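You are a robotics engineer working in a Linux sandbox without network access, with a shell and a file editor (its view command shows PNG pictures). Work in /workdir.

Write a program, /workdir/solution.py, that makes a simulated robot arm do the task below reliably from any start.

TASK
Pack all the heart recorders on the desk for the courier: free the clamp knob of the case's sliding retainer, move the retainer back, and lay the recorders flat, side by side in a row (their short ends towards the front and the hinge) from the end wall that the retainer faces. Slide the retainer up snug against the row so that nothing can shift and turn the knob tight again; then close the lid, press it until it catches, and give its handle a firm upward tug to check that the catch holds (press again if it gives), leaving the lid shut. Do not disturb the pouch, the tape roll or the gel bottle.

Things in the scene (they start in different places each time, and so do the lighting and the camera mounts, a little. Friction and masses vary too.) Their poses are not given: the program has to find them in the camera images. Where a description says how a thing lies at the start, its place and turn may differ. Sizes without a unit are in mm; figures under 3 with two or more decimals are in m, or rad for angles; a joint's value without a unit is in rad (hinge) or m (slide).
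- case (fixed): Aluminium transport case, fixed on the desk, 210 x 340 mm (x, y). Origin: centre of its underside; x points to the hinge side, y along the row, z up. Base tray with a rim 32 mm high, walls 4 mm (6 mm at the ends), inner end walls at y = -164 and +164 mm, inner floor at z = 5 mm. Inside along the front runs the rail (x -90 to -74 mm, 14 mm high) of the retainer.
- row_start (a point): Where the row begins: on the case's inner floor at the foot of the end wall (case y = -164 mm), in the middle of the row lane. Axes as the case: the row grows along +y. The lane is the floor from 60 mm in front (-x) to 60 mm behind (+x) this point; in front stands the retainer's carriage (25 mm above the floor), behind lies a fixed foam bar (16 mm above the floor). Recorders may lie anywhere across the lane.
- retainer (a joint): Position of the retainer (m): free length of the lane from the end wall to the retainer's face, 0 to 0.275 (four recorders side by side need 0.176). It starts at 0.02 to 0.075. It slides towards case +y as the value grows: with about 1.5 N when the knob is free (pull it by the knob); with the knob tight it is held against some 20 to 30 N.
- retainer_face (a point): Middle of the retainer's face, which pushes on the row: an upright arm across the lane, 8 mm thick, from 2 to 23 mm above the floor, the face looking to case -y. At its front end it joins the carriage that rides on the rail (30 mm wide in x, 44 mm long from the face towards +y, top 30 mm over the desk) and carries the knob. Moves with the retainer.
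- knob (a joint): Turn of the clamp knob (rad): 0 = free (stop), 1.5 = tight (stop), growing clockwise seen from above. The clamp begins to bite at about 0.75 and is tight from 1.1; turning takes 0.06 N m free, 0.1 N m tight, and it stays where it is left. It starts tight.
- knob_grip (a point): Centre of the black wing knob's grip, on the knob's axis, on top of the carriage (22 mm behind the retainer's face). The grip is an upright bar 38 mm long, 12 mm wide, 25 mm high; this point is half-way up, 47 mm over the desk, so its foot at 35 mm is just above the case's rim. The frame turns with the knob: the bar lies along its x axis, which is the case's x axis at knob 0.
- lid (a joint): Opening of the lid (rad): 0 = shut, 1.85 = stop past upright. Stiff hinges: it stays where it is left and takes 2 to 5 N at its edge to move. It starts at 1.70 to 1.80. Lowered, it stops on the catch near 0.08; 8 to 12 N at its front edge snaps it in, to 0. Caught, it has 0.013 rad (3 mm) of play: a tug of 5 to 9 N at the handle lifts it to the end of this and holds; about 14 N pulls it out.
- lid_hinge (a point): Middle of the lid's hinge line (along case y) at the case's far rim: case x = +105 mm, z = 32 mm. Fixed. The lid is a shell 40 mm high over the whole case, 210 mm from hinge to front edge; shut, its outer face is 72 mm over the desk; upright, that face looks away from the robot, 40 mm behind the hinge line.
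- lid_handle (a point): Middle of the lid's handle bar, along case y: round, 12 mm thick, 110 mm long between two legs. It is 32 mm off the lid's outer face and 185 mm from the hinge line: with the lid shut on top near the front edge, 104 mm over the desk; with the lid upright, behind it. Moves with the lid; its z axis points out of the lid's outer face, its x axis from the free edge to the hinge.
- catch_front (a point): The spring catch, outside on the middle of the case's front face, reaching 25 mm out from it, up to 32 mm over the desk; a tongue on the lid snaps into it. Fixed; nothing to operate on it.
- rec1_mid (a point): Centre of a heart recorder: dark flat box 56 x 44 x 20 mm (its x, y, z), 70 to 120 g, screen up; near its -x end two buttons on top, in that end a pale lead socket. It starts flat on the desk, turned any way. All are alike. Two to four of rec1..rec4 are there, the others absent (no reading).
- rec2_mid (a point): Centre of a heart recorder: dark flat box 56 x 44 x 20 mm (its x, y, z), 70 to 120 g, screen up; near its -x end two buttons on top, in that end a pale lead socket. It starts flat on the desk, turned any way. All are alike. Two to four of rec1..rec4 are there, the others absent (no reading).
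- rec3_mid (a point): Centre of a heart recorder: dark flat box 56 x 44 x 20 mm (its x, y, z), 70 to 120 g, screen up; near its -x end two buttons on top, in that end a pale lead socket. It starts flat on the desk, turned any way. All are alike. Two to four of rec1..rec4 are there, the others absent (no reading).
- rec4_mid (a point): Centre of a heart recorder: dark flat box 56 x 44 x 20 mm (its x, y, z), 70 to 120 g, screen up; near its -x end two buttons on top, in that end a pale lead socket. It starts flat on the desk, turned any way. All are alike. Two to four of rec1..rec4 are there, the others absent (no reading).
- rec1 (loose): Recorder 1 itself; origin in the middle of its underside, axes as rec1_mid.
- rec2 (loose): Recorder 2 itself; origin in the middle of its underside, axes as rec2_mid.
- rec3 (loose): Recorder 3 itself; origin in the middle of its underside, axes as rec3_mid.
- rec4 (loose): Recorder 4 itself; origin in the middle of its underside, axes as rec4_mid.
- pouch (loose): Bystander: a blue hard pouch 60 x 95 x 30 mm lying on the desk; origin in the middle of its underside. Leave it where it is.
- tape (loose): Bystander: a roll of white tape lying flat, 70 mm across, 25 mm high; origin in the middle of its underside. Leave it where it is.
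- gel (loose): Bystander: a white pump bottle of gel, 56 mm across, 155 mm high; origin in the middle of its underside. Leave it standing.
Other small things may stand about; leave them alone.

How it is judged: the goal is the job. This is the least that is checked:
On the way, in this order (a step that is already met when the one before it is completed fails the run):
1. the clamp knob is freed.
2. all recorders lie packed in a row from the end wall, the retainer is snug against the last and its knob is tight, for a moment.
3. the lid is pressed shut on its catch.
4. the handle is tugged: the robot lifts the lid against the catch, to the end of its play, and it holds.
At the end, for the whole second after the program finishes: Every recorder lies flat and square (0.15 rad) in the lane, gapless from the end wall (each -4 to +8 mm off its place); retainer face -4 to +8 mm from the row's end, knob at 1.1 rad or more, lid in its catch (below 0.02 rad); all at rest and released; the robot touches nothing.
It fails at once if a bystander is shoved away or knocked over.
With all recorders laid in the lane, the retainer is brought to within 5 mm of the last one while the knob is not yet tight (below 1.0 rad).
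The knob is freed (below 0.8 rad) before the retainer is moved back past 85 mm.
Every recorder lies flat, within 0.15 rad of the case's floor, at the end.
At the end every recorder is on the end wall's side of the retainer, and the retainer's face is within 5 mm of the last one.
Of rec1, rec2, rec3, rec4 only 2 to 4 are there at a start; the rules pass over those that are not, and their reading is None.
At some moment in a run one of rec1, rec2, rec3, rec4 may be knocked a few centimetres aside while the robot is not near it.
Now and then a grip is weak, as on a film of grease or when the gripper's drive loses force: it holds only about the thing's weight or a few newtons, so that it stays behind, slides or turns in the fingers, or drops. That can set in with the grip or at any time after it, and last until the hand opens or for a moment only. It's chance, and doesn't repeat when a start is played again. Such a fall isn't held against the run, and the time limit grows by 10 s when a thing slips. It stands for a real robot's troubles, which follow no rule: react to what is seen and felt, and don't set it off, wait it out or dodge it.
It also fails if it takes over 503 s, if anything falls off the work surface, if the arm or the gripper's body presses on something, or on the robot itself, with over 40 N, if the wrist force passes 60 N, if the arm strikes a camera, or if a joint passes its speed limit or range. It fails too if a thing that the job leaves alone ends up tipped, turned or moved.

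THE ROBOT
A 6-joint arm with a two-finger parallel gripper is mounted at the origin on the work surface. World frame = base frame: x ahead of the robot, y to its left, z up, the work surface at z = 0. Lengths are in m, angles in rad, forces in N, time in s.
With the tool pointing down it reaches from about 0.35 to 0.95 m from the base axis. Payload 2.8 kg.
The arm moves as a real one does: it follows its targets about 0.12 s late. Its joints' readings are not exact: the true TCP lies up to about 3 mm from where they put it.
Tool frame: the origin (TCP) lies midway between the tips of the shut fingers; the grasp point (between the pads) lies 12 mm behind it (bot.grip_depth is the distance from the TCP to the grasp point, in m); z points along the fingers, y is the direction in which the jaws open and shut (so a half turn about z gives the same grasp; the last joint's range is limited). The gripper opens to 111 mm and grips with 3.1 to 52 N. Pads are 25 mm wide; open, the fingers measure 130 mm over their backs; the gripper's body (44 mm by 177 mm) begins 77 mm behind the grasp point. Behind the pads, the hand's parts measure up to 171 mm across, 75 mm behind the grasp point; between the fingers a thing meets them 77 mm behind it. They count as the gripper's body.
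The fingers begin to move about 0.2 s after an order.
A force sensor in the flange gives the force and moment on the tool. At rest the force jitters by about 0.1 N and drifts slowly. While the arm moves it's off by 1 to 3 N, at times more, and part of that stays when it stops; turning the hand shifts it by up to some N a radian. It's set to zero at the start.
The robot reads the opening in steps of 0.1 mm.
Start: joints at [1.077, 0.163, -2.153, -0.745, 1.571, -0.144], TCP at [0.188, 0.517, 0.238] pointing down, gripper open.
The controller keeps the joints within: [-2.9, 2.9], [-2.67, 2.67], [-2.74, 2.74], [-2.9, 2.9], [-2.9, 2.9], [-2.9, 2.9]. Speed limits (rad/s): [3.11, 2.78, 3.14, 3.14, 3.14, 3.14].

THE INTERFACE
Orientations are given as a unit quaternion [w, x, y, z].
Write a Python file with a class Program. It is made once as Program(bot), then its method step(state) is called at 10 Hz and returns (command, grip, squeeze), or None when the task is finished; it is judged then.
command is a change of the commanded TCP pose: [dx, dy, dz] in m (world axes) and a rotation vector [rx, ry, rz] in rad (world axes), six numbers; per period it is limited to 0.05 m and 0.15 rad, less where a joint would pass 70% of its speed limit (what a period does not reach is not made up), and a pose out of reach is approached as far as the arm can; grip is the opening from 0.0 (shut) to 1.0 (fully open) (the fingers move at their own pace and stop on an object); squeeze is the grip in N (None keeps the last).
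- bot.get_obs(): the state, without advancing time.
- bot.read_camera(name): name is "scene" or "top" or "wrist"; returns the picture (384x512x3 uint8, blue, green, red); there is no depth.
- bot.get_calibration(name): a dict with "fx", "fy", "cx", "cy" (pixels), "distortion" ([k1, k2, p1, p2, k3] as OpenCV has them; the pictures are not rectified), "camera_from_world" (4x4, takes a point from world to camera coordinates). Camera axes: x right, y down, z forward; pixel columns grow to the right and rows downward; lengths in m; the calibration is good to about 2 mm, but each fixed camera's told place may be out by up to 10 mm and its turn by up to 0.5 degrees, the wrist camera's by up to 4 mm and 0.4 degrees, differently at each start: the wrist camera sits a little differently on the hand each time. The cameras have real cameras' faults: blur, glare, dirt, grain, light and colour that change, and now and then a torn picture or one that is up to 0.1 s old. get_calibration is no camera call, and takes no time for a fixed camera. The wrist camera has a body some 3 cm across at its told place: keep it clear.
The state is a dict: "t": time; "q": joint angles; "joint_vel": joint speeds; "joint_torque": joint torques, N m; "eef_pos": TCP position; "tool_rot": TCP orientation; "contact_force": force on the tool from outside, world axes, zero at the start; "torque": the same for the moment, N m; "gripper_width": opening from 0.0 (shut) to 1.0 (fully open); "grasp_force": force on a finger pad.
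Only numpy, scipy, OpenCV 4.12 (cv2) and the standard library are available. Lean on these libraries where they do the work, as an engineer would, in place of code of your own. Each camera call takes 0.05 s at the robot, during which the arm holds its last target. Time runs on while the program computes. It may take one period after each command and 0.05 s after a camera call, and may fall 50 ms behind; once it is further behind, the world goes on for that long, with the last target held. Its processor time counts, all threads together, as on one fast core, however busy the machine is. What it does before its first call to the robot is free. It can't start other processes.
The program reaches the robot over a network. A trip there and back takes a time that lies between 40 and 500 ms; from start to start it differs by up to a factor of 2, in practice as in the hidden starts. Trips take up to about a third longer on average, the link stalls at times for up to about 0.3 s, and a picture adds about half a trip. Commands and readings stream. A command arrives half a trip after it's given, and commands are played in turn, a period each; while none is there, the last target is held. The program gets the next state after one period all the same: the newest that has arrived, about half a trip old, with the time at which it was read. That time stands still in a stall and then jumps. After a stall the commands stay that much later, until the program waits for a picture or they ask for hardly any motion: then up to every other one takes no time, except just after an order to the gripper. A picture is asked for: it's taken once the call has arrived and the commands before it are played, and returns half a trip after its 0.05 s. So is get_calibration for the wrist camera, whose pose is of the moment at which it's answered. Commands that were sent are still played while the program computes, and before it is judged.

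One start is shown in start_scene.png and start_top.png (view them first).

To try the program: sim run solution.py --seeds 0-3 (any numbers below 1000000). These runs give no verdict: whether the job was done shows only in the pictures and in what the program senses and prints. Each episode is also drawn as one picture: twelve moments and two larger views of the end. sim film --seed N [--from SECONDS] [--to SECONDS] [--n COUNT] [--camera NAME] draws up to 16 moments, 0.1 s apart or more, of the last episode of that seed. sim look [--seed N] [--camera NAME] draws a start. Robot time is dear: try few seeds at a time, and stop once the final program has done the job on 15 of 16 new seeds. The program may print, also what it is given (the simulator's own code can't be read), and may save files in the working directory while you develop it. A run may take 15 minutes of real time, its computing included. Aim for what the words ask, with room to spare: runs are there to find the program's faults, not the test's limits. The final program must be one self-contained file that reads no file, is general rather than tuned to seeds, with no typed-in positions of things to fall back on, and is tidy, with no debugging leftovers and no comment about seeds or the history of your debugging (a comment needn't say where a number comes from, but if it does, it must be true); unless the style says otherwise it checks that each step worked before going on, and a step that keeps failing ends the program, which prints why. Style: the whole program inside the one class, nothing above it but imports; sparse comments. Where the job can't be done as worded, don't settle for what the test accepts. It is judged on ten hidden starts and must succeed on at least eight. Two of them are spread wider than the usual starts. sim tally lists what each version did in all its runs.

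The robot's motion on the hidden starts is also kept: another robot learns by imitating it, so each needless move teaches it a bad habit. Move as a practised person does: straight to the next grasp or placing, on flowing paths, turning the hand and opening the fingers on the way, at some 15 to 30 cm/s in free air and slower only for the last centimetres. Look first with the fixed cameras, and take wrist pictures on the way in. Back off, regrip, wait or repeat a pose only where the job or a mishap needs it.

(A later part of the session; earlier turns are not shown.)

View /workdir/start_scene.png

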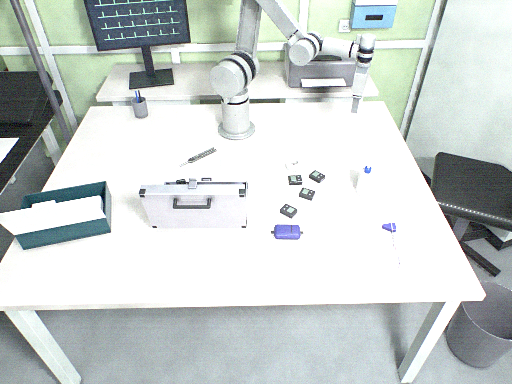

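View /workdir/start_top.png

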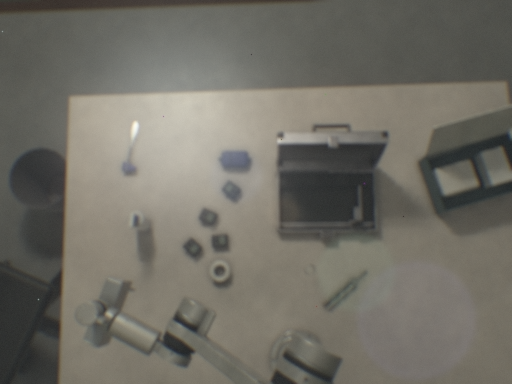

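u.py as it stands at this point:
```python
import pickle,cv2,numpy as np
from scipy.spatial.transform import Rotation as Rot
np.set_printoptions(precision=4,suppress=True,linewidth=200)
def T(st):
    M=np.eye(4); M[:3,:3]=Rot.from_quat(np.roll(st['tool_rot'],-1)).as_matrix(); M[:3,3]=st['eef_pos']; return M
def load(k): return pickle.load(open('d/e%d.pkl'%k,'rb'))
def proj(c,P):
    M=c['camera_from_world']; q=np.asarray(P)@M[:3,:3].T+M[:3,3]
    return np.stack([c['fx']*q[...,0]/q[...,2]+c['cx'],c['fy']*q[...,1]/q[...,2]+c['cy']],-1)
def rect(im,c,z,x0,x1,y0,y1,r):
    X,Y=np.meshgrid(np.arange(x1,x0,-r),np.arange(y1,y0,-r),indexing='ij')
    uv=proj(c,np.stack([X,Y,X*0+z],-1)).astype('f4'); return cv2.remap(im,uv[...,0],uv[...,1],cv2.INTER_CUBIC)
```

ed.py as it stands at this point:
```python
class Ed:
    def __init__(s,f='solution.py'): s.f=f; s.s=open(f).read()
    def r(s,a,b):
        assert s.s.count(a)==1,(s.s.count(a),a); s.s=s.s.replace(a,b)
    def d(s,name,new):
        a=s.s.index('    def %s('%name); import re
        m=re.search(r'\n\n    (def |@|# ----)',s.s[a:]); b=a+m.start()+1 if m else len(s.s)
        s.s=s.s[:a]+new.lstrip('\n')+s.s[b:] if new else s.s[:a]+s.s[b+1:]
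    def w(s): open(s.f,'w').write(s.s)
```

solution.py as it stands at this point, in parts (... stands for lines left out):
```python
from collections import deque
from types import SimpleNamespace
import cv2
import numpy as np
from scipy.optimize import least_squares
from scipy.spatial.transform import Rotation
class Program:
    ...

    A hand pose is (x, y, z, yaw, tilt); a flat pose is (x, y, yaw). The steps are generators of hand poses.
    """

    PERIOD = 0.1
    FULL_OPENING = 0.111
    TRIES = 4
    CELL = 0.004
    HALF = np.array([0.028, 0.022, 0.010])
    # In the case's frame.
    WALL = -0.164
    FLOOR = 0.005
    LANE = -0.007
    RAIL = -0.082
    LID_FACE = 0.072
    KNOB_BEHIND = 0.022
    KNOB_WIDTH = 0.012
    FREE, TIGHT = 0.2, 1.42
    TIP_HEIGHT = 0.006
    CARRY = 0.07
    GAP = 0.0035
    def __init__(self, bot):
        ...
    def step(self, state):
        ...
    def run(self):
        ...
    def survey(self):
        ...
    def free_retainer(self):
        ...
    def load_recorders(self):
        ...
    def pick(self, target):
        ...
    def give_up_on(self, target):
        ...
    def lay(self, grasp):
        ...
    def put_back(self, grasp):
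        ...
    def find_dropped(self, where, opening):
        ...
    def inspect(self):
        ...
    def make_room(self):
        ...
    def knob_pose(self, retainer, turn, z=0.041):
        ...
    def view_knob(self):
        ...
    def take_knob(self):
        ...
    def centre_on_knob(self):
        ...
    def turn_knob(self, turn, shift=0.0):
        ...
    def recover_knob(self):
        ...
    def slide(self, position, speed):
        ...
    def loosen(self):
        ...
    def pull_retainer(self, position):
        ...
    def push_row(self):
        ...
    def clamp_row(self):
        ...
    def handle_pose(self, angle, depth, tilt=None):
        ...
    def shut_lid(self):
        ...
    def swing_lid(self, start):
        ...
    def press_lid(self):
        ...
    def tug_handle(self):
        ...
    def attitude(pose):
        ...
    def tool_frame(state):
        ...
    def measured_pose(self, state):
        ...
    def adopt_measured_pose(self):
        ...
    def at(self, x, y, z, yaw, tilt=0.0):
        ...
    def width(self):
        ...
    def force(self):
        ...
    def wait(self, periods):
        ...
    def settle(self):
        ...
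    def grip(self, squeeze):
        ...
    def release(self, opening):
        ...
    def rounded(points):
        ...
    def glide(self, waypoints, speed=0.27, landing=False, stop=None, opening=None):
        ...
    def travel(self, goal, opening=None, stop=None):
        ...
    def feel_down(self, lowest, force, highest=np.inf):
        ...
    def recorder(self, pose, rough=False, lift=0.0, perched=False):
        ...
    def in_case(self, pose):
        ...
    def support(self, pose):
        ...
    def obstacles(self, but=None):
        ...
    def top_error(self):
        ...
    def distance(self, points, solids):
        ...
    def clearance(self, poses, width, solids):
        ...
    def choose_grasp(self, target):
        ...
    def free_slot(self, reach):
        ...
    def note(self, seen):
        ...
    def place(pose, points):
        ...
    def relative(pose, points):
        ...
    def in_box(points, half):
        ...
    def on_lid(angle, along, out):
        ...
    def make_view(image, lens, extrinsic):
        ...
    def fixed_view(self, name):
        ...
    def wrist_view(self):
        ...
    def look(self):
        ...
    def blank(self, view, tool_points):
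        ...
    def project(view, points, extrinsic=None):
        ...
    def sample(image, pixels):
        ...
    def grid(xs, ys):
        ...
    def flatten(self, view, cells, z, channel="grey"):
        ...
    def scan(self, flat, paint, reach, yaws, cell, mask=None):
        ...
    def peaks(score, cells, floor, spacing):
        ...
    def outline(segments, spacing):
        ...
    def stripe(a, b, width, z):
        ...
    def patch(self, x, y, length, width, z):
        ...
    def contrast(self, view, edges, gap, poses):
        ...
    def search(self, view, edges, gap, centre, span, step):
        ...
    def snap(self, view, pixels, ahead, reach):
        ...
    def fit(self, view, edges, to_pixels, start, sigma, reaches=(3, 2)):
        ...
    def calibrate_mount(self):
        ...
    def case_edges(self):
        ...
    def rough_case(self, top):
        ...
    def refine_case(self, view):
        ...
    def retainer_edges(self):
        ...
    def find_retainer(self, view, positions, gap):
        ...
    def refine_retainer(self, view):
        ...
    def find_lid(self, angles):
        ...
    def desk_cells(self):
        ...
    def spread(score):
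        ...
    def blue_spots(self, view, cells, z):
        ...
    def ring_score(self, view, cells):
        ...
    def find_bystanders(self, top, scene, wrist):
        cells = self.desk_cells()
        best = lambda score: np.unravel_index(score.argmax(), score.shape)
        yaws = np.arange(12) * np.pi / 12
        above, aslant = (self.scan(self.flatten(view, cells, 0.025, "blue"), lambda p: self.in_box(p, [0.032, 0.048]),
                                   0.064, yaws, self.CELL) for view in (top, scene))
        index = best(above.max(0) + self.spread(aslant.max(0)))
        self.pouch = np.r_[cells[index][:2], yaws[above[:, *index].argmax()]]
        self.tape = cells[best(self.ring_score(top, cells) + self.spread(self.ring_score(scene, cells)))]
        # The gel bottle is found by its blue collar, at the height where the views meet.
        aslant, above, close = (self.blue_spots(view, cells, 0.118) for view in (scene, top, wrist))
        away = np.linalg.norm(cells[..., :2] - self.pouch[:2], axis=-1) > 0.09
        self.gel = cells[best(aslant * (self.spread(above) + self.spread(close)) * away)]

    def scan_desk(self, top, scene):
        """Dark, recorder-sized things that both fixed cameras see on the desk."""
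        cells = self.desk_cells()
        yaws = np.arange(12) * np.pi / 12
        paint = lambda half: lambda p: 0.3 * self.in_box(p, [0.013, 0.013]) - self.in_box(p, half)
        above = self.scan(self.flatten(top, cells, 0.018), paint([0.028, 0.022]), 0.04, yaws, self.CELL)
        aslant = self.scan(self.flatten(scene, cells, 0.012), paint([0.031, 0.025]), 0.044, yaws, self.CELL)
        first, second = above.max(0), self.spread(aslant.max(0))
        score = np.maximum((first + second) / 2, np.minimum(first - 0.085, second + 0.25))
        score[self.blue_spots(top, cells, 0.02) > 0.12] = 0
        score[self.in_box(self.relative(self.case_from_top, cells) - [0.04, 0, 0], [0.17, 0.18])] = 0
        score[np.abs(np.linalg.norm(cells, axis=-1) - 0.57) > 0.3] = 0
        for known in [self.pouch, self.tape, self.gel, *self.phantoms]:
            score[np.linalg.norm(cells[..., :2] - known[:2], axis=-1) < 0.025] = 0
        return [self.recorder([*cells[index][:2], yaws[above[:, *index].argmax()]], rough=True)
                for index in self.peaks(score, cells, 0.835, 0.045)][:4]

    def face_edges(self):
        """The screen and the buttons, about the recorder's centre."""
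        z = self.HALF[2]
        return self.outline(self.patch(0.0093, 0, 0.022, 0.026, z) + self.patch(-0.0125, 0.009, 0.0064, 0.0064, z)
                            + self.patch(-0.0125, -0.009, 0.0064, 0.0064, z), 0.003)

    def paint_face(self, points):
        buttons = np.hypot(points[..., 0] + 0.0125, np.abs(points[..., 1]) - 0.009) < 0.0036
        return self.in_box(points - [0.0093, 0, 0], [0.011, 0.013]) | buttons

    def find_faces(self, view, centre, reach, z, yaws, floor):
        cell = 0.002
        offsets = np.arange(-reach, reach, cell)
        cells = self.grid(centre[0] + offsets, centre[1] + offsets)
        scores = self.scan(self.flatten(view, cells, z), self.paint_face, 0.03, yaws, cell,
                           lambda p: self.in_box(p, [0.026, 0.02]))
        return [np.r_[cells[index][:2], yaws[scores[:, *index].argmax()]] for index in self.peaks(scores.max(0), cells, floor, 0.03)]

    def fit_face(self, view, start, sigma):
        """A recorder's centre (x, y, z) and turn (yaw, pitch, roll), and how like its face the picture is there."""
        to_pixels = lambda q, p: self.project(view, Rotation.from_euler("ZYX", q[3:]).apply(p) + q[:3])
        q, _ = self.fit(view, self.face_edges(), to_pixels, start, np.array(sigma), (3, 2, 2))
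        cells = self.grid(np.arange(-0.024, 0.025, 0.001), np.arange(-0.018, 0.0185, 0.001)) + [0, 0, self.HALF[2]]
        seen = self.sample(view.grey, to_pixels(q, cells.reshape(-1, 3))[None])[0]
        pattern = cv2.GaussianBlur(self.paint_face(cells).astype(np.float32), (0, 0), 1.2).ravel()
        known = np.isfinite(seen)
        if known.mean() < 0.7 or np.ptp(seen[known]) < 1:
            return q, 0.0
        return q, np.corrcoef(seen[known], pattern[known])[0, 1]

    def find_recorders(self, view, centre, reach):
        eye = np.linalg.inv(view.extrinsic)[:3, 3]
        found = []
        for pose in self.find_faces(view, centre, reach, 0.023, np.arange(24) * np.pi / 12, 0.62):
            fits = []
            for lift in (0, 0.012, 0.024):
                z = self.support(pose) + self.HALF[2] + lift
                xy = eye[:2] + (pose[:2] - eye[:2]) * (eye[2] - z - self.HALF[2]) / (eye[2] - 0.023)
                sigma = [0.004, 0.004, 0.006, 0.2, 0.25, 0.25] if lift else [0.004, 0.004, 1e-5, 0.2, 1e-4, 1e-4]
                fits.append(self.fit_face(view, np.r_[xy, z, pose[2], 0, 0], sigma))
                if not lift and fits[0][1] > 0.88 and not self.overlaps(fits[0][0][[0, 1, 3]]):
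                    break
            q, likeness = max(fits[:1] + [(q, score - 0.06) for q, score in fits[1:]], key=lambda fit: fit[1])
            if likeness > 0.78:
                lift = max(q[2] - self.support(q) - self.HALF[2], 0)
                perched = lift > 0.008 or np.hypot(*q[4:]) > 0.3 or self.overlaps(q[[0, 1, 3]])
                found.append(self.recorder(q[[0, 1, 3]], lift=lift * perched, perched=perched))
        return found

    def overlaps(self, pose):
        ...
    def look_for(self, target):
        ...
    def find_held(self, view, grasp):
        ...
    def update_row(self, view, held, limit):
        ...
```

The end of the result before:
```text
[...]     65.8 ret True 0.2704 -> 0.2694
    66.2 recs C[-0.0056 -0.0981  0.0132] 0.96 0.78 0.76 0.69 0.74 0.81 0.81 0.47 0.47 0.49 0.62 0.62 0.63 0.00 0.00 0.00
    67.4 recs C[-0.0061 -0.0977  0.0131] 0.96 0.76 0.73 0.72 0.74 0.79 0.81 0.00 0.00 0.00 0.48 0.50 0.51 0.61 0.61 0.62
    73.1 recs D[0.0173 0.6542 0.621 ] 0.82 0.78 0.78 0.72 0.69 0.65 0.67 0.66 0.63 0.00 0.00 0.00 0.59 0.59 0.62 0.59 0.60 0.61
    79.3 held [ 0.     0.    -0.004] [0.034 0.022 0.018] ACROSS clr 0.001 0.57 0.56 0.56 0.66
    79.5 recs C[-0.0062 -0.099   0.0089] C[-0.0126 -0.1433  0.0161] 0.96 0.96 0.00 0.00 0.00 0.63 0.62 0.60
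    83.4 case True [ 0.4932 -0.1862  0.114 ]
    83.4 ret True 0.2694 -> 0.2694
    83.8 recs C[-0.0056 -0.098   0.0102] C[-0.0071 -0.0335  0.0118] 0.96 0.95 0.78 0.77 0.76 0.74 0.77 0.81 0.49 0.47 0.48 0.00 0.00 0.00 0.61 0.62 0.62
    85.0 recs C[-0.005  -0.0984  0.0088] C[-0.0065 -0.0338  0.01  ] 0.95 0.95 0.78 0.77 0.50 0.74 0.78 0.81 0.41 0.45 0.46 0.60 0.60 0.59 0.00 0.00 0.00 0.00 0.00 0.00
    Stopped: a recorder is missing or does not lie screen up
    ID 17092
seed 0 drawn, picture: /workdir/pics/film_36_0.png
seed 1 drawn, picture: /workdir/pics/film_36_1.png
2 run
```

```bash
cd /workdir; cat > pv.py <<'E'
from u import *
import sys
I=[]
for a in sys.argv[1:]:
    s,ts=a.split(':'); log,pics,k=pickle.load(open('d/r%s.pkl'%s,'rb'))
    for t in ts.split(','):
        n,im,o,tag=min([p for p in pics if p[0]=='wrist'],key=lambda p:abs(p[2]['t']-float(t)))
        im=im[:300]; im=np.clip(im*(230/np.percentile(im,97)),0,255).astype('u1'); im=cv2.resize(im,None,fx=1.3,fy=1.3,interpolation=cv2.INTER_CUBIC)
        cv2.putText(im,'%s t=%.1f'%(s,o['t']),(5,18),0,.6,(0,255,255),2); I.append(im)
while len(I)%3: I.append(I[0]*0)
cv2.imwrite('d/a.png',np.vstack([np.hstack(I[i:i+3]) for i in range(0,len(I),3)]))
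E
python3 pv.py 0:16.7,22.4,29,35.8,42,70.3,77.3 1:23,41.6,47.8,65.8,83.4
```

View /workdir/d/a.png

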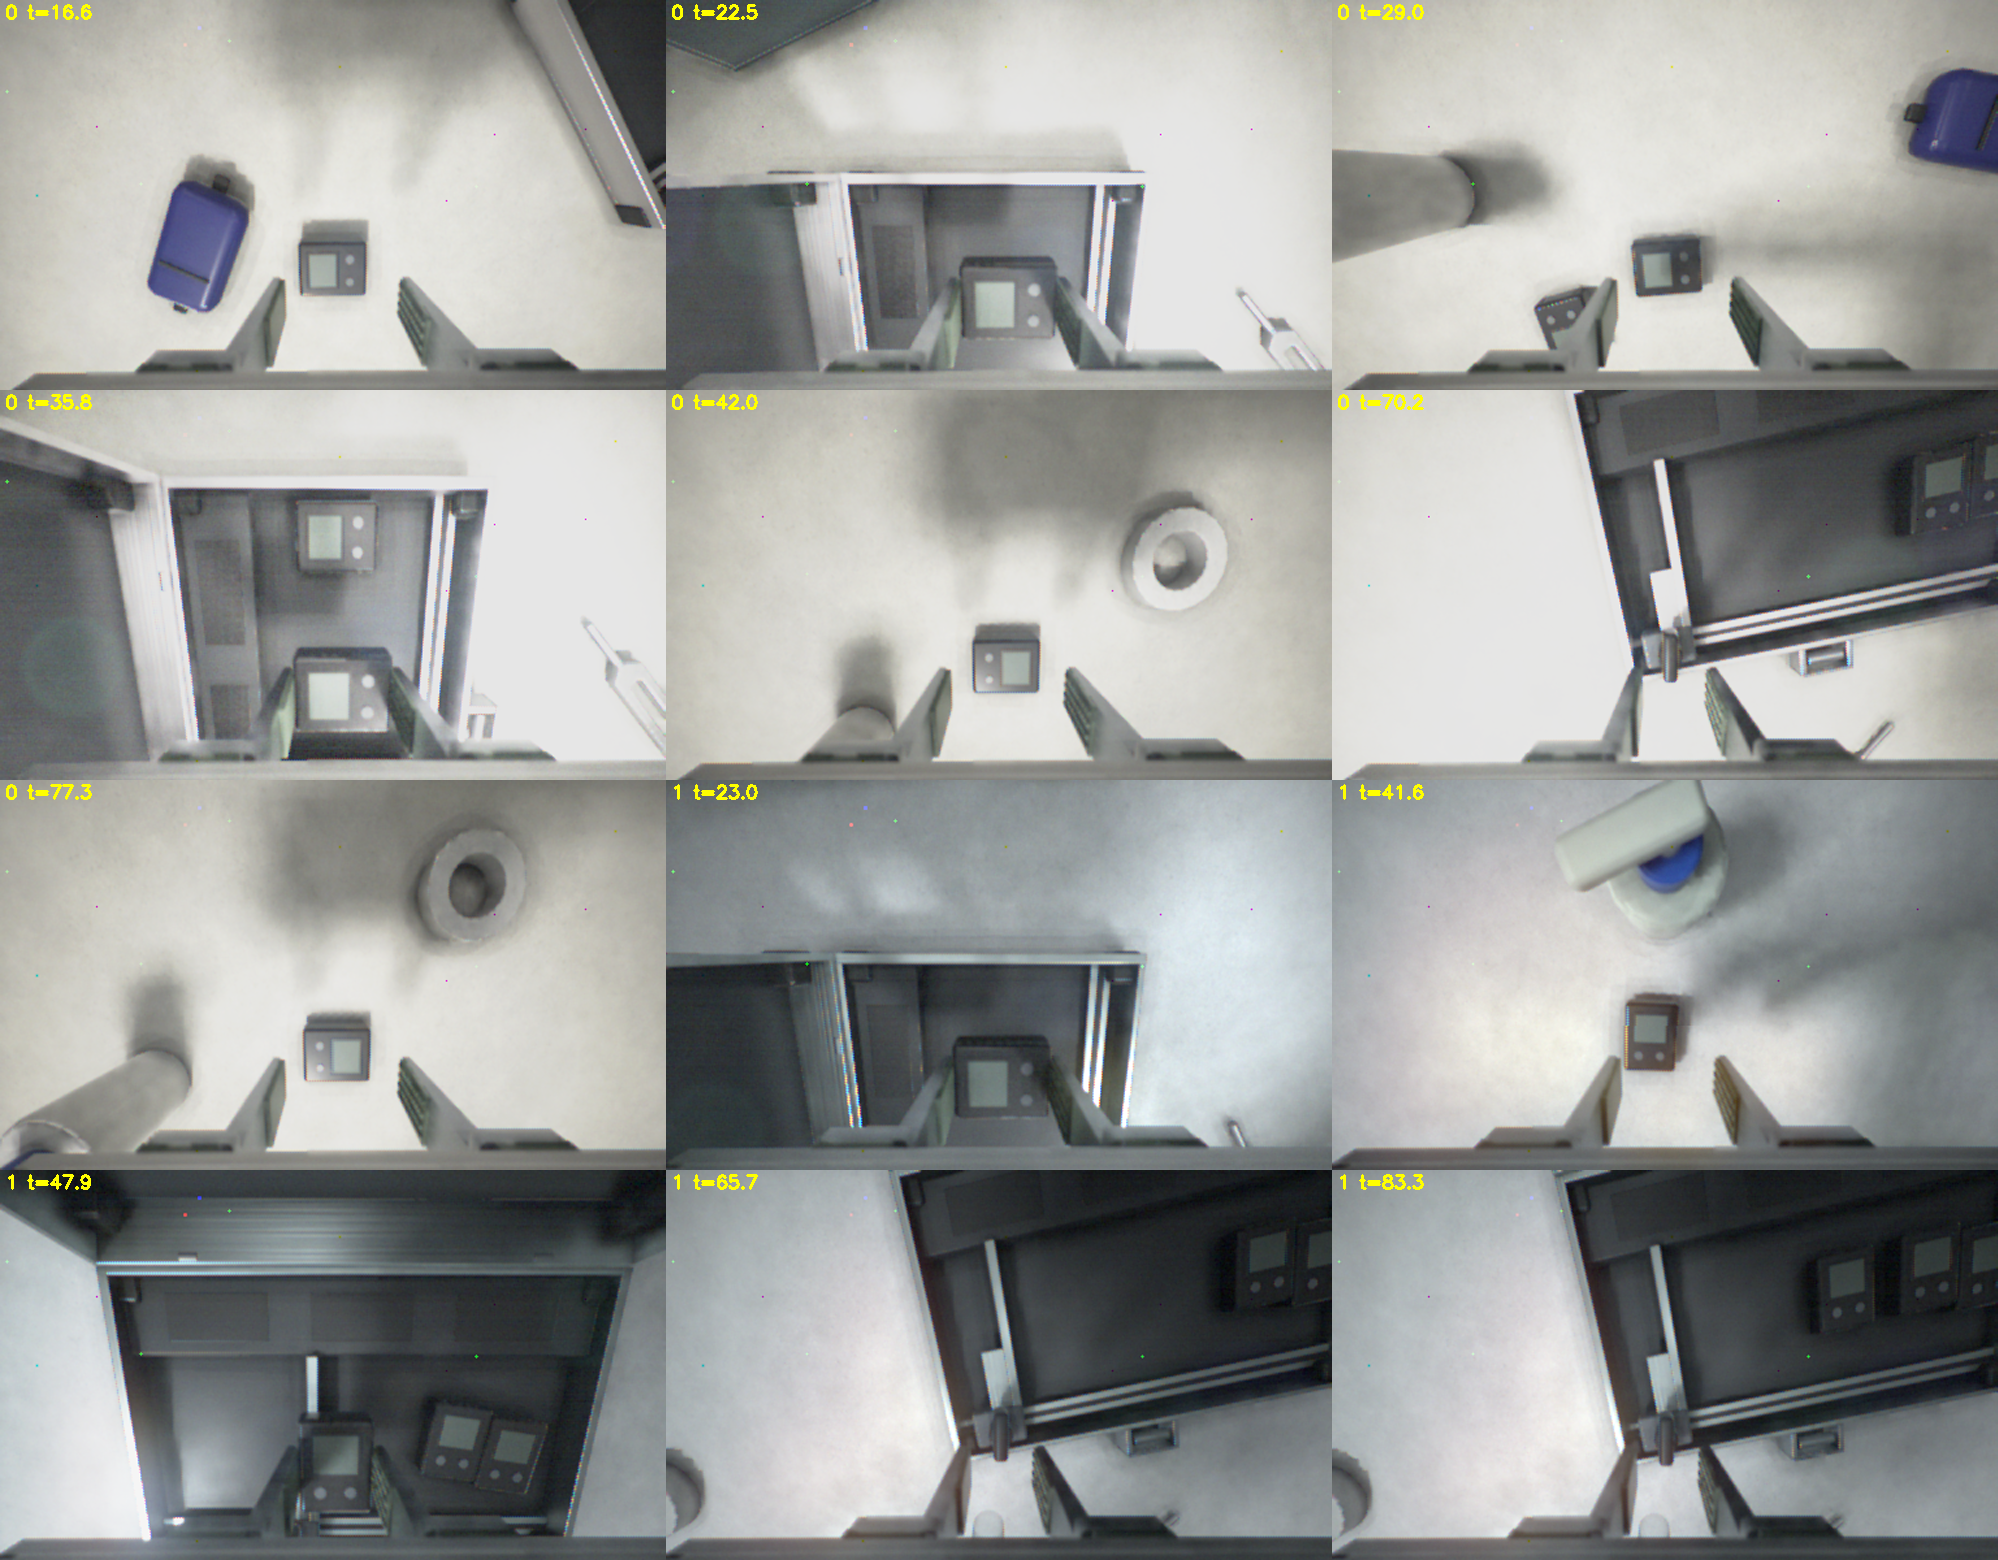

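```bash
cd /workdir; cat > rp.py <<'E'
from u import *
import solution, time, sys
class Bot:
    def get_obs(s): return s.st
    def read_camera(s,n): return s.im
def views(seed):
    log,pics,k=pickle.load(open('d/r%s.pkl'%seed,'rb'))
    for n,im,o,tag in pics:
        if n!='wrist' or o['t']<3.5 or 'lid' in tag: continue
        b=Bot(); b.st=o; b.im=im; p=solution.Program(b); p.__dict__.update(k); p.state=o; p.adopt_measured_pose(); p.retainer=.27
        g=p.look()
        try:
            while 1: next(g)
        except StopIteration as e: yield p,e.value,o,tag,im
E
cat > t11.py <<'E'
from rp import *
acc=[]
for s in (0,1,4,5):
  for p,v,o,tag,im in views(s):
    if 'lay' in tag:
        tool=p.measured_pose(o); z=tool[2]+.014
        g=p.place(tool[[0,1,3]],p.grid(np.arange(.035,-.035,-.0002),np.arange(.04,-.04,-.0002)))+[0,0,z]
        a=p.sample(v.grey,p.project(v,g)); a=np.nan_to_num(a/np.nanpercentile(a,95)*220); acc.append(np.clip(a,0,255).astype('u1'))
while len(acc)%5: acc.append(acc[0]*0)
cv2.imwrite('d/a.png',np.vstack([np.hstack(acc[i:i+5]) for i in range(0,len(acc),5)]))
E
python3 t11.py
```

View /workdir/d/a.png

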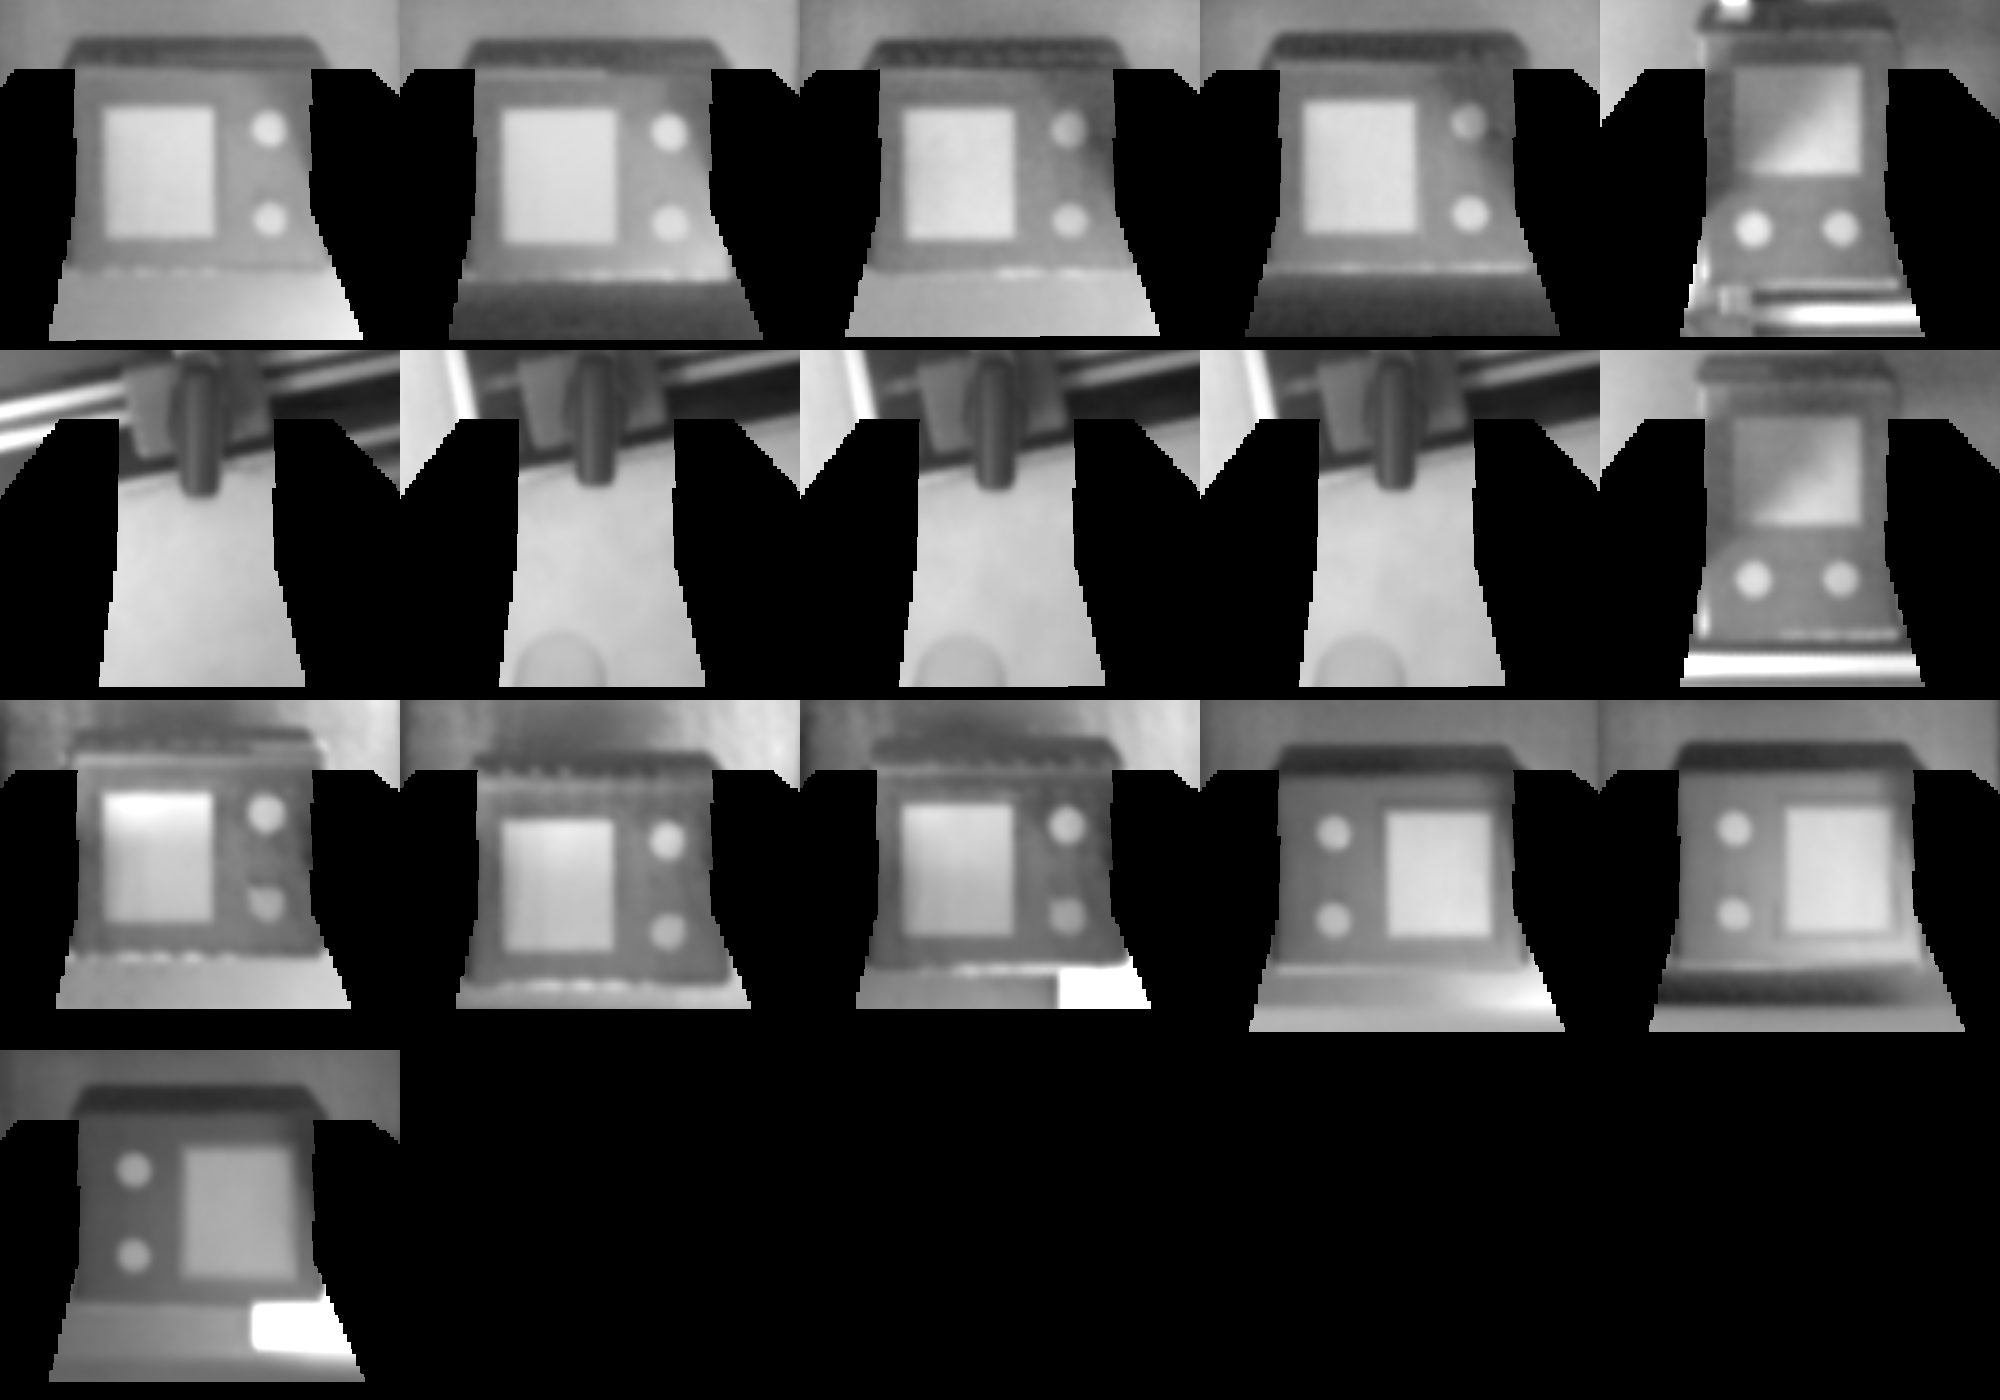

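```bash
cd /workdir; python3 - <<'E'
from ed import Ed
e=Ed()
e.d('scan','''
    def scan(self, flat, paint, reach, yaws):
        """Correlation of a flattened picture with a painted pattern, for each yaw and cell."""
        n = round(reach / self.CELL)
        padded = cv2.copyMakeBorder(flat, n, n, n, n, cv2.BORDER_REPLICATE)
        return np.array([cv2.matchTemplate(padded, self.render(paint, yaw, n, self.CELL), cv2.TM_CCOEFF_NORMED) for yaw in yaws])

    def render(self, paint, yaw, n, cell):
        fine = (np.arange(6 * n + 3) - 3 * n - 1) * cell / 3
        pattern = paint(self.relative([0, 0, yaw], self.grid(fine, fine))).astype(np.float32)
        return cv2.GaussianBlur(cv2.resize(pattern, (2 * n + 1,) * 2, interpolation=cv2.INTER_AREA), (0, 0), 1.0)

    @staticmethod
    def slopes(flat):
        return np.dstack(np.gradient(flat))

    def directions(self, flat):
        """Directions of the brightness gradient, fading out where it is faint; shading hardly changes them."""
        slopes = np.nan_to_num(self.slopes(cv2.GaussianBlur(np.log(flat + 10), (0, 0), 0.7)))
        return slopes / np.hypot(np.linalg.norm(slopes, axis=-1, keepdims=True), 0.012)
''')
e.s=e.s.replace("yaws, self.CELL)","yaws)")
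e.r("self.patch(0.0093,","self.patch(0.008,"); e.s=e.s.replace("self.patch(-0.0125,","self.patch(-0.0135,")
e.r("points[..., 0] + 0.0125","points[..., 0] + 0.0135"); e.r("points - [0.0093, 0, 0]","points - [0.008, 0, 0]")
e.d('find_faces','''
    def face_slopes(self, yaw):
        slopes = self.slopes(self.render(self.paint_face, yaw, 18, self.FINE))
        slopes *= np.linalg.norm(slopes, axis=-1, keepdims=True)
        return slopes / np.linalg.norm(slopes, axis=-1).sum()

    def find_faces(self, view, centre, reach, z, yaws, floor):
        offsets = np.arange(-reach - 18 * self.FINE, reach + 18 * self.FINE, self.FINE)
        cells = self.grid(centre[0] + offsets, centre[1] + offsets)
        field = self.directions(self.sample(view.grey, self.project(view, cells + [0, 0, z])))
        scores = np.array([cv2.matchTemplate(field, self.face_slopes(yaw), cv2.TM_CCORR) for yaw in yaws])
        cells = cells[18:-18, 18:-18]
        return [np.r_[cells[index][:2], yaws[scores[:, *index].argmax()]] for index in self.peaks(scores.max(0), cells, floor, 0.03)]
''')
e.r("    CELL = 0.004\n","    CELL, FINE = 0.004, 0.0015\n")
e.d('fit_face','''
    def fit_face(self, view, start, sigma):
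        """A recorder's centre (x, y, z) and turn (yaw, pitch, roll), and how like its face the picture is there."""
        to_pixels = lambda q, p: self.project(view, p @ Rotation.from_euler("ZYX", q[3:]).as_matrix().T + q[:3])
        q, _ = self.fit(view, self.face_edges(), to_pixels, start, np.array(sigma), (3, 2, 2))
        offsets = np.arange(-18, 19) * self.FINE
        face = self.sample(view.grey, to_pixels(q, self.grid(offsets, offsets) + [0, 0, self.HALF[2]]))
        return q, float((self.directions(face) * self.face_slopes(0)).sum())
''')
e.r("np.arange(24) * np.pi / 12, 0.62)","np.arange(30) * np.pi / 15, 0.45)")
e.w()
E
cat > t12.py <<'E'
from rp import *
from types import SimpleNamespace as NS
for s in sys.argv[1:]:
  for p,v,o,tag,im in views(s):
    if o['t']>90: continue
    out=[]; t=time.process_time()
    lay=tag.split('/')[-3]=='lay'
    ctr=p.case if 'knob' in tag else o['eef_pos']
    for pose in p.find_faces(v,ctr,.18 if 'knob' in tag else .13,.023,np.arange(30)*np.pi/15,.4):
        z=p.support(pose)+.01
        q,l=p.fit_face(v,np.r_[pose[:2],z,pose[2],0,0],[.004,.004,1e-5,.2,1e-4,1e-4]); q2,l2=p.fit_face(v,q,[.004,.004,.006,.2,.25,.25])
        out.append('%.2f'%l+('/%.2f(dz%.0f,t%.2f)'%(l2,(q2[2]-z)*1e3,np.hypot(*q2[4:])) if l2>.6 else ''))
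    if lay:
        tool=p.measured_pose(o); z=tool[2]+.004
        for pose in p.find_faces(v,tool,.03,z+.01,tool[3]+np.arange(4)*np.pi/2,.3)[:1]:
            q,l=p.fit_face(v,np.r_[pose[:2],z,pose[2],0,0],[.004,.004,1e-5,.02,1e-4,1e-4]); out.append('HELD %.2f'%l+str((v.tool[:3,:3].T@(q[:3]-v.tool[:3,3])*1e3).round(1)))
    print(s,'%.1f'%o['t'],tag.split('/')[-3][:9].ljust(9),'%.2fs'%(time.process_time()-t),*out)
E
python3 t12.py 0 1 4 5
```

```text
0 7.5 view_knob 1.24s 0.61/0.61(dz-2,t0.05) 0.58 0.62/0.62(dz4,t0.17) 0.52 0.47 0.48 0.48 0.48 0.43 0.42
0 16.6 look_for  0.42s 0.97/0.97(dz1,t0.04) 0.50 0.45
0 22.5 lay       0.87s 0.69/0.69(dz1,t0.05) 0.62/0.61(dz-2,t0.18) 0.55 0.47 0.54 0.42 0.48 0.45 0.44 0.37 HELD 0.82[ 0.5 -0.2 -4. ]
0 29.0 look_for  0.29s 0.98/0.98(dz4,t0.01)
0 35.8 lay       0.87s 0.97/0.97(dz2,t0.11) 0.56 0.60/0.62(dz-2,t0.15) 0.51 0.50 0.51 0.53 0.46 0.44 0.44 HELD 0.83[-0.3  0.  -4. ]
0 42.0 look_for  0.31s 0.94/0.94(dz3,t0.05) 0.28
0 42.9 look_for  0.30s 0.94/0.94(dz1,t0.06) 0.31
0 46.5 view_knob 1.17s 0.98/0.98(dz3,t0.00) 0.98/0.98(dz2,t0.01) 0.61/0.60(dz-0,t0.19) 0.60 0.50 0.42 0.57 0.58 0.54 0.51
0 54.8 view_knob 1.11s 0.98/0.98(dz1,t0.04) 0.97/0.97(dz2,t0.06) 0.75/0.75(dz-2,t0.16) 0.70/0.70(dz1,t0.06) 0.59 0.59 0.58 0.48 0.53 0.56
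0 59.7 view_knob 1.00s 0.98/0.98(dz3,t0.02) 0.96/0.96(dz3,t0.01) 0.72/0.73(dz3,t0.07) 0.65/0.64(dz3,t0.07) 0.62/0.62(dz-1,t0.01) 0.58 0.57 0.53 0.54 0.52
0 62.3 view_knob 0.98s 0.98/0.98(dz1,t0.01) 0.96/0.96(dz2,t0.02) 0.72/0.73(dz4,t0.09) 0.44/0.68(dz-2,t0.38) 0.61/0.62(dz1,t0.06) 0.60 0.54 0.57 0.53 0.48
0 70.2 view_knob 1.01s 0.98/0.98(dz3,t0.01) 0.66/0.67(dz3,t0.02) 0.54 0.46 0.61 0.59 0.44 0.55 0.52 0.51
0 71.6 inspect   0.71s 0.57 0.62 0.61/0.62(dz6,t0.12) 0.43 0.45 0.52 0.48/0.61(dz1,t0.51) 0.52 0.36 0.45
0 72.8 inspect   0.70s 0.56 0.61/0.62(dz7,t0.10) 0.61 0.40 0.50 0.43/0.61(dz1,t0.51) 0.49 0.49 0.44 0.46
0 77.3 look_for  0.35s 0.93/0.93(dz1,t0.10) 0.45 0.29
0 78.4 look_for  0.40s 0.94/0.94(dz2,t0.09) 0.48 0.37 0.20
0 79.6 look_for  0.41s 0.94/0.94(dz2,t0.10) 0.49 0.37 0.05
0 80.6 look_for  0.40s 0.94/0.94(dz2,t0.09) 0.48 0.40 0.05
0 84.0 view_knob 1.01s 0.98/0.98(dz2,t0.02) 0.67/0.67(dz2,t0.04) 0.57 0.57 0.59/0.60(dz7,t0.07) 0.48 0.47 0.54 0.53 0.48
1 7.5 view_knob 1.21s 0.63/0.63(dz6,t0.04) 0.64/0.65(dz-6,t0.12) 0.66/0.66(dz-0,t0.20) 0.63/0.60(dz8,t0.07) 0.44 0.51 0.43 0.50 0.43 0.40
1 17.3 look_for  0.31s 0.97/0.97(dz0,t0.01) 0.32
1 23.0 lay       0.88s 0.50 0.58 0.50 0.54 0.55 0.53 0.43 0.52 0.42 0.41 HELD 0.77[ 0.2 -0.1 -4. ]
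1 28.8 look_for  0.38s 0.98/0.98(dz3,t0.02) 0.43 0.37
1 35.1 lay       0.86s 0.98/0.98(dz1,t0.08) 0.68/0.68(dz1,t0.10) 0.65/0.65(dz1,t0.05) 0.63/0.63(dz1,t0.02) 0.44 0.51 0.54 0.42 0.45 0.43 HELD 0.78[ 1.6 -0.1 -4. ]
1 41.6 look_for  0.77s 0.97/0.97(dz0,t0.10) 0.48 0.42 0.50 0.46 0.41 0.38 0.41 0.41
1 47.9 lay       0.90s 0.98/0.99(dz3,t0.02) 0.57/0.60(dz2,t0.12) 0.65/0.66(dz3,t0.11) 0.57 0.50 0.51 0.50 0.52 0.54 0.39 HELD 0.69[ 3.  -0.6 -4. ]
1 56.5 view_knob 1.18s 0.99/0.99(dz3,t0.01) 0.99/0.99(dz2,t0.02) 0.66/0.67(dz2,t0.09) 0.53/0.68(dz-2,t0.43) 0.58 0.62/0.64(dz-1,t0.07) 0.54 0.48 0.52 0.48
1 65.7 view_knob 1.16s 0.98/0.99(dz3,t0.01) 0.67/0.69(dz4,t0.01) 0.65/0.65(dz-1,t0.06) 0.62 0.47 0.55 0.56 0.53 0.46 0.47
1 67.0 inspect   0.85s 0.68/0.70(dz4,t0.02) 0.57 0.46 0.53 0.52 0.48 0.49 0.41 0.43 0.42
1 68.2 inspect   0.89s 0.69/0.71(dz4,t0.03) 0.56 0.57 0.52 0.49 0.49 0.51 0.46 0.41 0.40
1 73.0 look_for  0.63s 0.97/0.97(dz2,t0.05) 0.48 0.43 0.41 0.40 0.45 0.41
1 79.3 lay       0.77s 0.98/0.99(dz3,t0.03) 0.54 0.51 0.54 0.52 0.48 0.49 0.52 0.52 0.48 HELD 0.69[ 2.8 -0.6 -4. ]
1 83.3 view_knob 1.14s 0.98/0.99(dz3,t0.01) 0.98/0.98(dz3,t0.02) 0.69/0.69(dz1,t0.05) 0.66/0.65(dz-1,t0.07) 0.61/0.60(dz11,t0.03) 0.57/0.61(dz-1,t0.17) 0.49 0.54 0.42 0.52
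1 84.7 inspect   0.85s 0.67/0.70(dz4,t0.05) 0.60 0.55 0.40 0.54 0.52 0.51 0.50 0.51 0.43
1 85.8 inspect   0.85s 0.67/0.70(dz3,t0.05) 0.61 0.57 0.44 0.54 0.51 0.51 0.51 0.42 0.49
4 7.1 view_knob 1.25s 0.65/0.62(dz-1,t0.19) 0.65/0.64(dz1,t0.08) 0.43 0.55 0.59/0.61(dz-1,t0.62) 0.52 0.37 0.53 0.51 0.48
4 12.4 recover_k 1.25s 0.65/0.65(dz3,t0.09) 0.55/0.62(dz-2,t0.39) 0.57/0.60(dz0,t0.06) 0.56 0.23 0.58 0.54 0.50 0.54 0.51
4 21.7 look_for  0.51s 0.99/0.99(dz2,t0.03) 0.36 0.32 0.43 0.40 0.38
4 27.1 lay       0.61s 0.61/0.62(dz2,t0.02) 0.63/0.64(dz0,t0.03) 0.62 0.52 0.51 0.51 0.51 0.31 HELD 0.76[ 3.4 -0.4 -4. ]
4 32.7 look_for  0.44s 0.98/0.98(dz3,t0.03) 0.47 0.36 0.33
4 38.8 lay       0.86s 0.98/0.98(dz2,t0.09) 0.72/0.73(dz-1,t0.04) 0.68/0.67(dz1,t0.04) 0.65/0.66(dz2,t0.08) 0.59 0.54 0.53 0.38 0.46 0.40 HELD 0.79[-2.1 -0.4 -4. ]
4 44.3 look_for  0.34s 0.99/0.99(dz5,t0.01) 0.46 0.39
4 50.4 lay       0.82s 0.98/0.99(dz3,t0.09) 0.98/0.99(dz2,t0.05) 0.61 0.62/0.62(dz0,t0.00) 0.61/0.62(dz-1,t0.07) 0.62/0.62(dz-0,t0.04) 0.55 0.46 0.49 0.53 HELD 0.77[ 1.  -0.4 -4. ]
4 54.7 view_knob 0.96s 0.99/0.99(dz4,t0.03) 0.99/0.99(dz3,t0.02) 0.99/0.99(dz4,t0.02) 0.63/0.64(dz0,t0.03) 0.63/0.62(dz2,t0.07) 0.66/0.65(dz3,t0.07) 0.61/0.65(dz3,t0.22) 0.59 0.58 0.58
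4 62.9 view_knob 0.90s 0.98/0.99(dz4,t0.06) 0.99/0.99(dz4,t0.03) 0.99/0.99(dz3,t0.02) 0.62/0.66(dz4,t0.17) 0.55 0.37 0.60/0.62(dz-1,t0.24) 0.52 0.53 0.53
4 68.0 view_knob 1.04s 0.99/0.99(dz3,t0.02) 0.99/0.99(dz4,t0.03) 0.99/0.99(dz4,t0.04) 0.60/0.65(dz1,t0.14) 0.69/0.69(dz3,t0.09) 0.66/0.67(dz3,t0.19) 0.61/0.62(dz-3,t0.23) 0.59 0.59/0.64(dz-1,t0.32) 0.61
4 75.5 view_knob 1.10s 0.99/0.99(dz3,t0.02) 0.99/0.99(dz4,t0.03) 0.98/0.98(dz4,t0.04) 0.65/0.62(dz4,t0.13) 0.55 0.63/0.63(dz-1,t0.17) 0.57/0.61(dz-2,t0.25) 0.43 0.54/0.61(dz3,t0.14) 0.54
4 80.7 view_knob 1.15s 0.99/0.99(dz3,t0.01) 0.99/0.99(dz5,t0.02) 0.99/0.99(dz5,t0.04) 0.70/0.61(dz4,t0.12) 0.67/0.67(dz4,t0.06) 0.62/0.63(dz-1,t0.15) 0.60 0.51 0.50 0.60
4 88.0 view_knob 1.20s 0.99/0.99(dz4,t0.02) 0.98/0.98(dz5,t0.06) 0.99/0.99(dz5,t0.03) 0.58 0.64/0.64(dz4,t0.05) 0.52 0.61/0.63(dz-1,t0.21) 0.59/0.61(dz-2,t0.20) 0.50/0.60(dz-2,t0.34) 0.47
5 7.2 view_knob 1.22s 0.72/0.72(dz0,t0.13) 0.52 0.59 0.40 0.58 0.50 0.29 0.50 0.47 0.40
5 16.6 look_for  0.45s 0.99/0.99(dz-3,t0.06) 0.98/0.97(dz2,t0.12) 0.37 0.47
5 23.0 lay       0.79s 0.57/0.62(dz-5,t0.32) 0.65/0.61(dz11,t0.20) 0.55 0.55 0.54 0.54 0.50 0.51 0.46 0.43 HELD 0.76[-0.3  0.3 -4. ]
5 28.5 look_for  0.69s 0.97/0.97(dz-2,t0.05) 0.54 0.48 0.51 0.47 0.42 0.26 0.38 0.38
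5 34.6 lay       0.79s 0.98/0.98(dz-3,t0.06) 0.70/0.71(dz3,t0.20) 0.67/0.61(dz-0,t0.51) 0.51/0.62(dz9,t0.19) 0.52 0.55 0.52 0.50 0.51 0.46 HELD 0.70[ 0.4  0.2 -4. ]
5 38.0 look_for  0.81s 0.80/0.80(dz-2,t0.04) 0.65/0.63(dz-3,t0.07) 0.51 0.36 0.55 0.35 0.37 0.47 0.48 0.39
5 39.0 look_for  0.71s 0.78/0.79(dz-3,t0.04) 0.65/0.64(dz-2,t0.08) 0.44 0.44 0.35 0.50 0.45 0.46 0.45 0.44
5 42.8 look_for  0.42s 0.97/0.96(dz6,t0.06) 0.52 0.31 0.34 0.37
5 48.5 lay       0.71s 0.98/0.99(dz-5,t0.05) 0.98/0.98(dz-4,t0.02) 0.79/0.79(dz-0,t0.08) 0.68/0.65(dz1,t0.19) 0.64/0.64(dz5,t0.09) 0.54 0.55 0.55 0.54 0.51 HELD 0.75[ 2.4 -0.  -4. ]
5 52.9 view_knob 1.13s 0.99/0.99(dz-2,t0.03) 0.99/0.99(dz-2,t0.02) 0.99/0.99(dz-3,t0.03) 0.71/0.71(dz0,t0.05) 0.54 0.60/0.63(dz-1,t0.29) 0.60/0.67(dz0,t0.24) 0.63/0.61(dz-2,t0.25) 0.54 0.56
```

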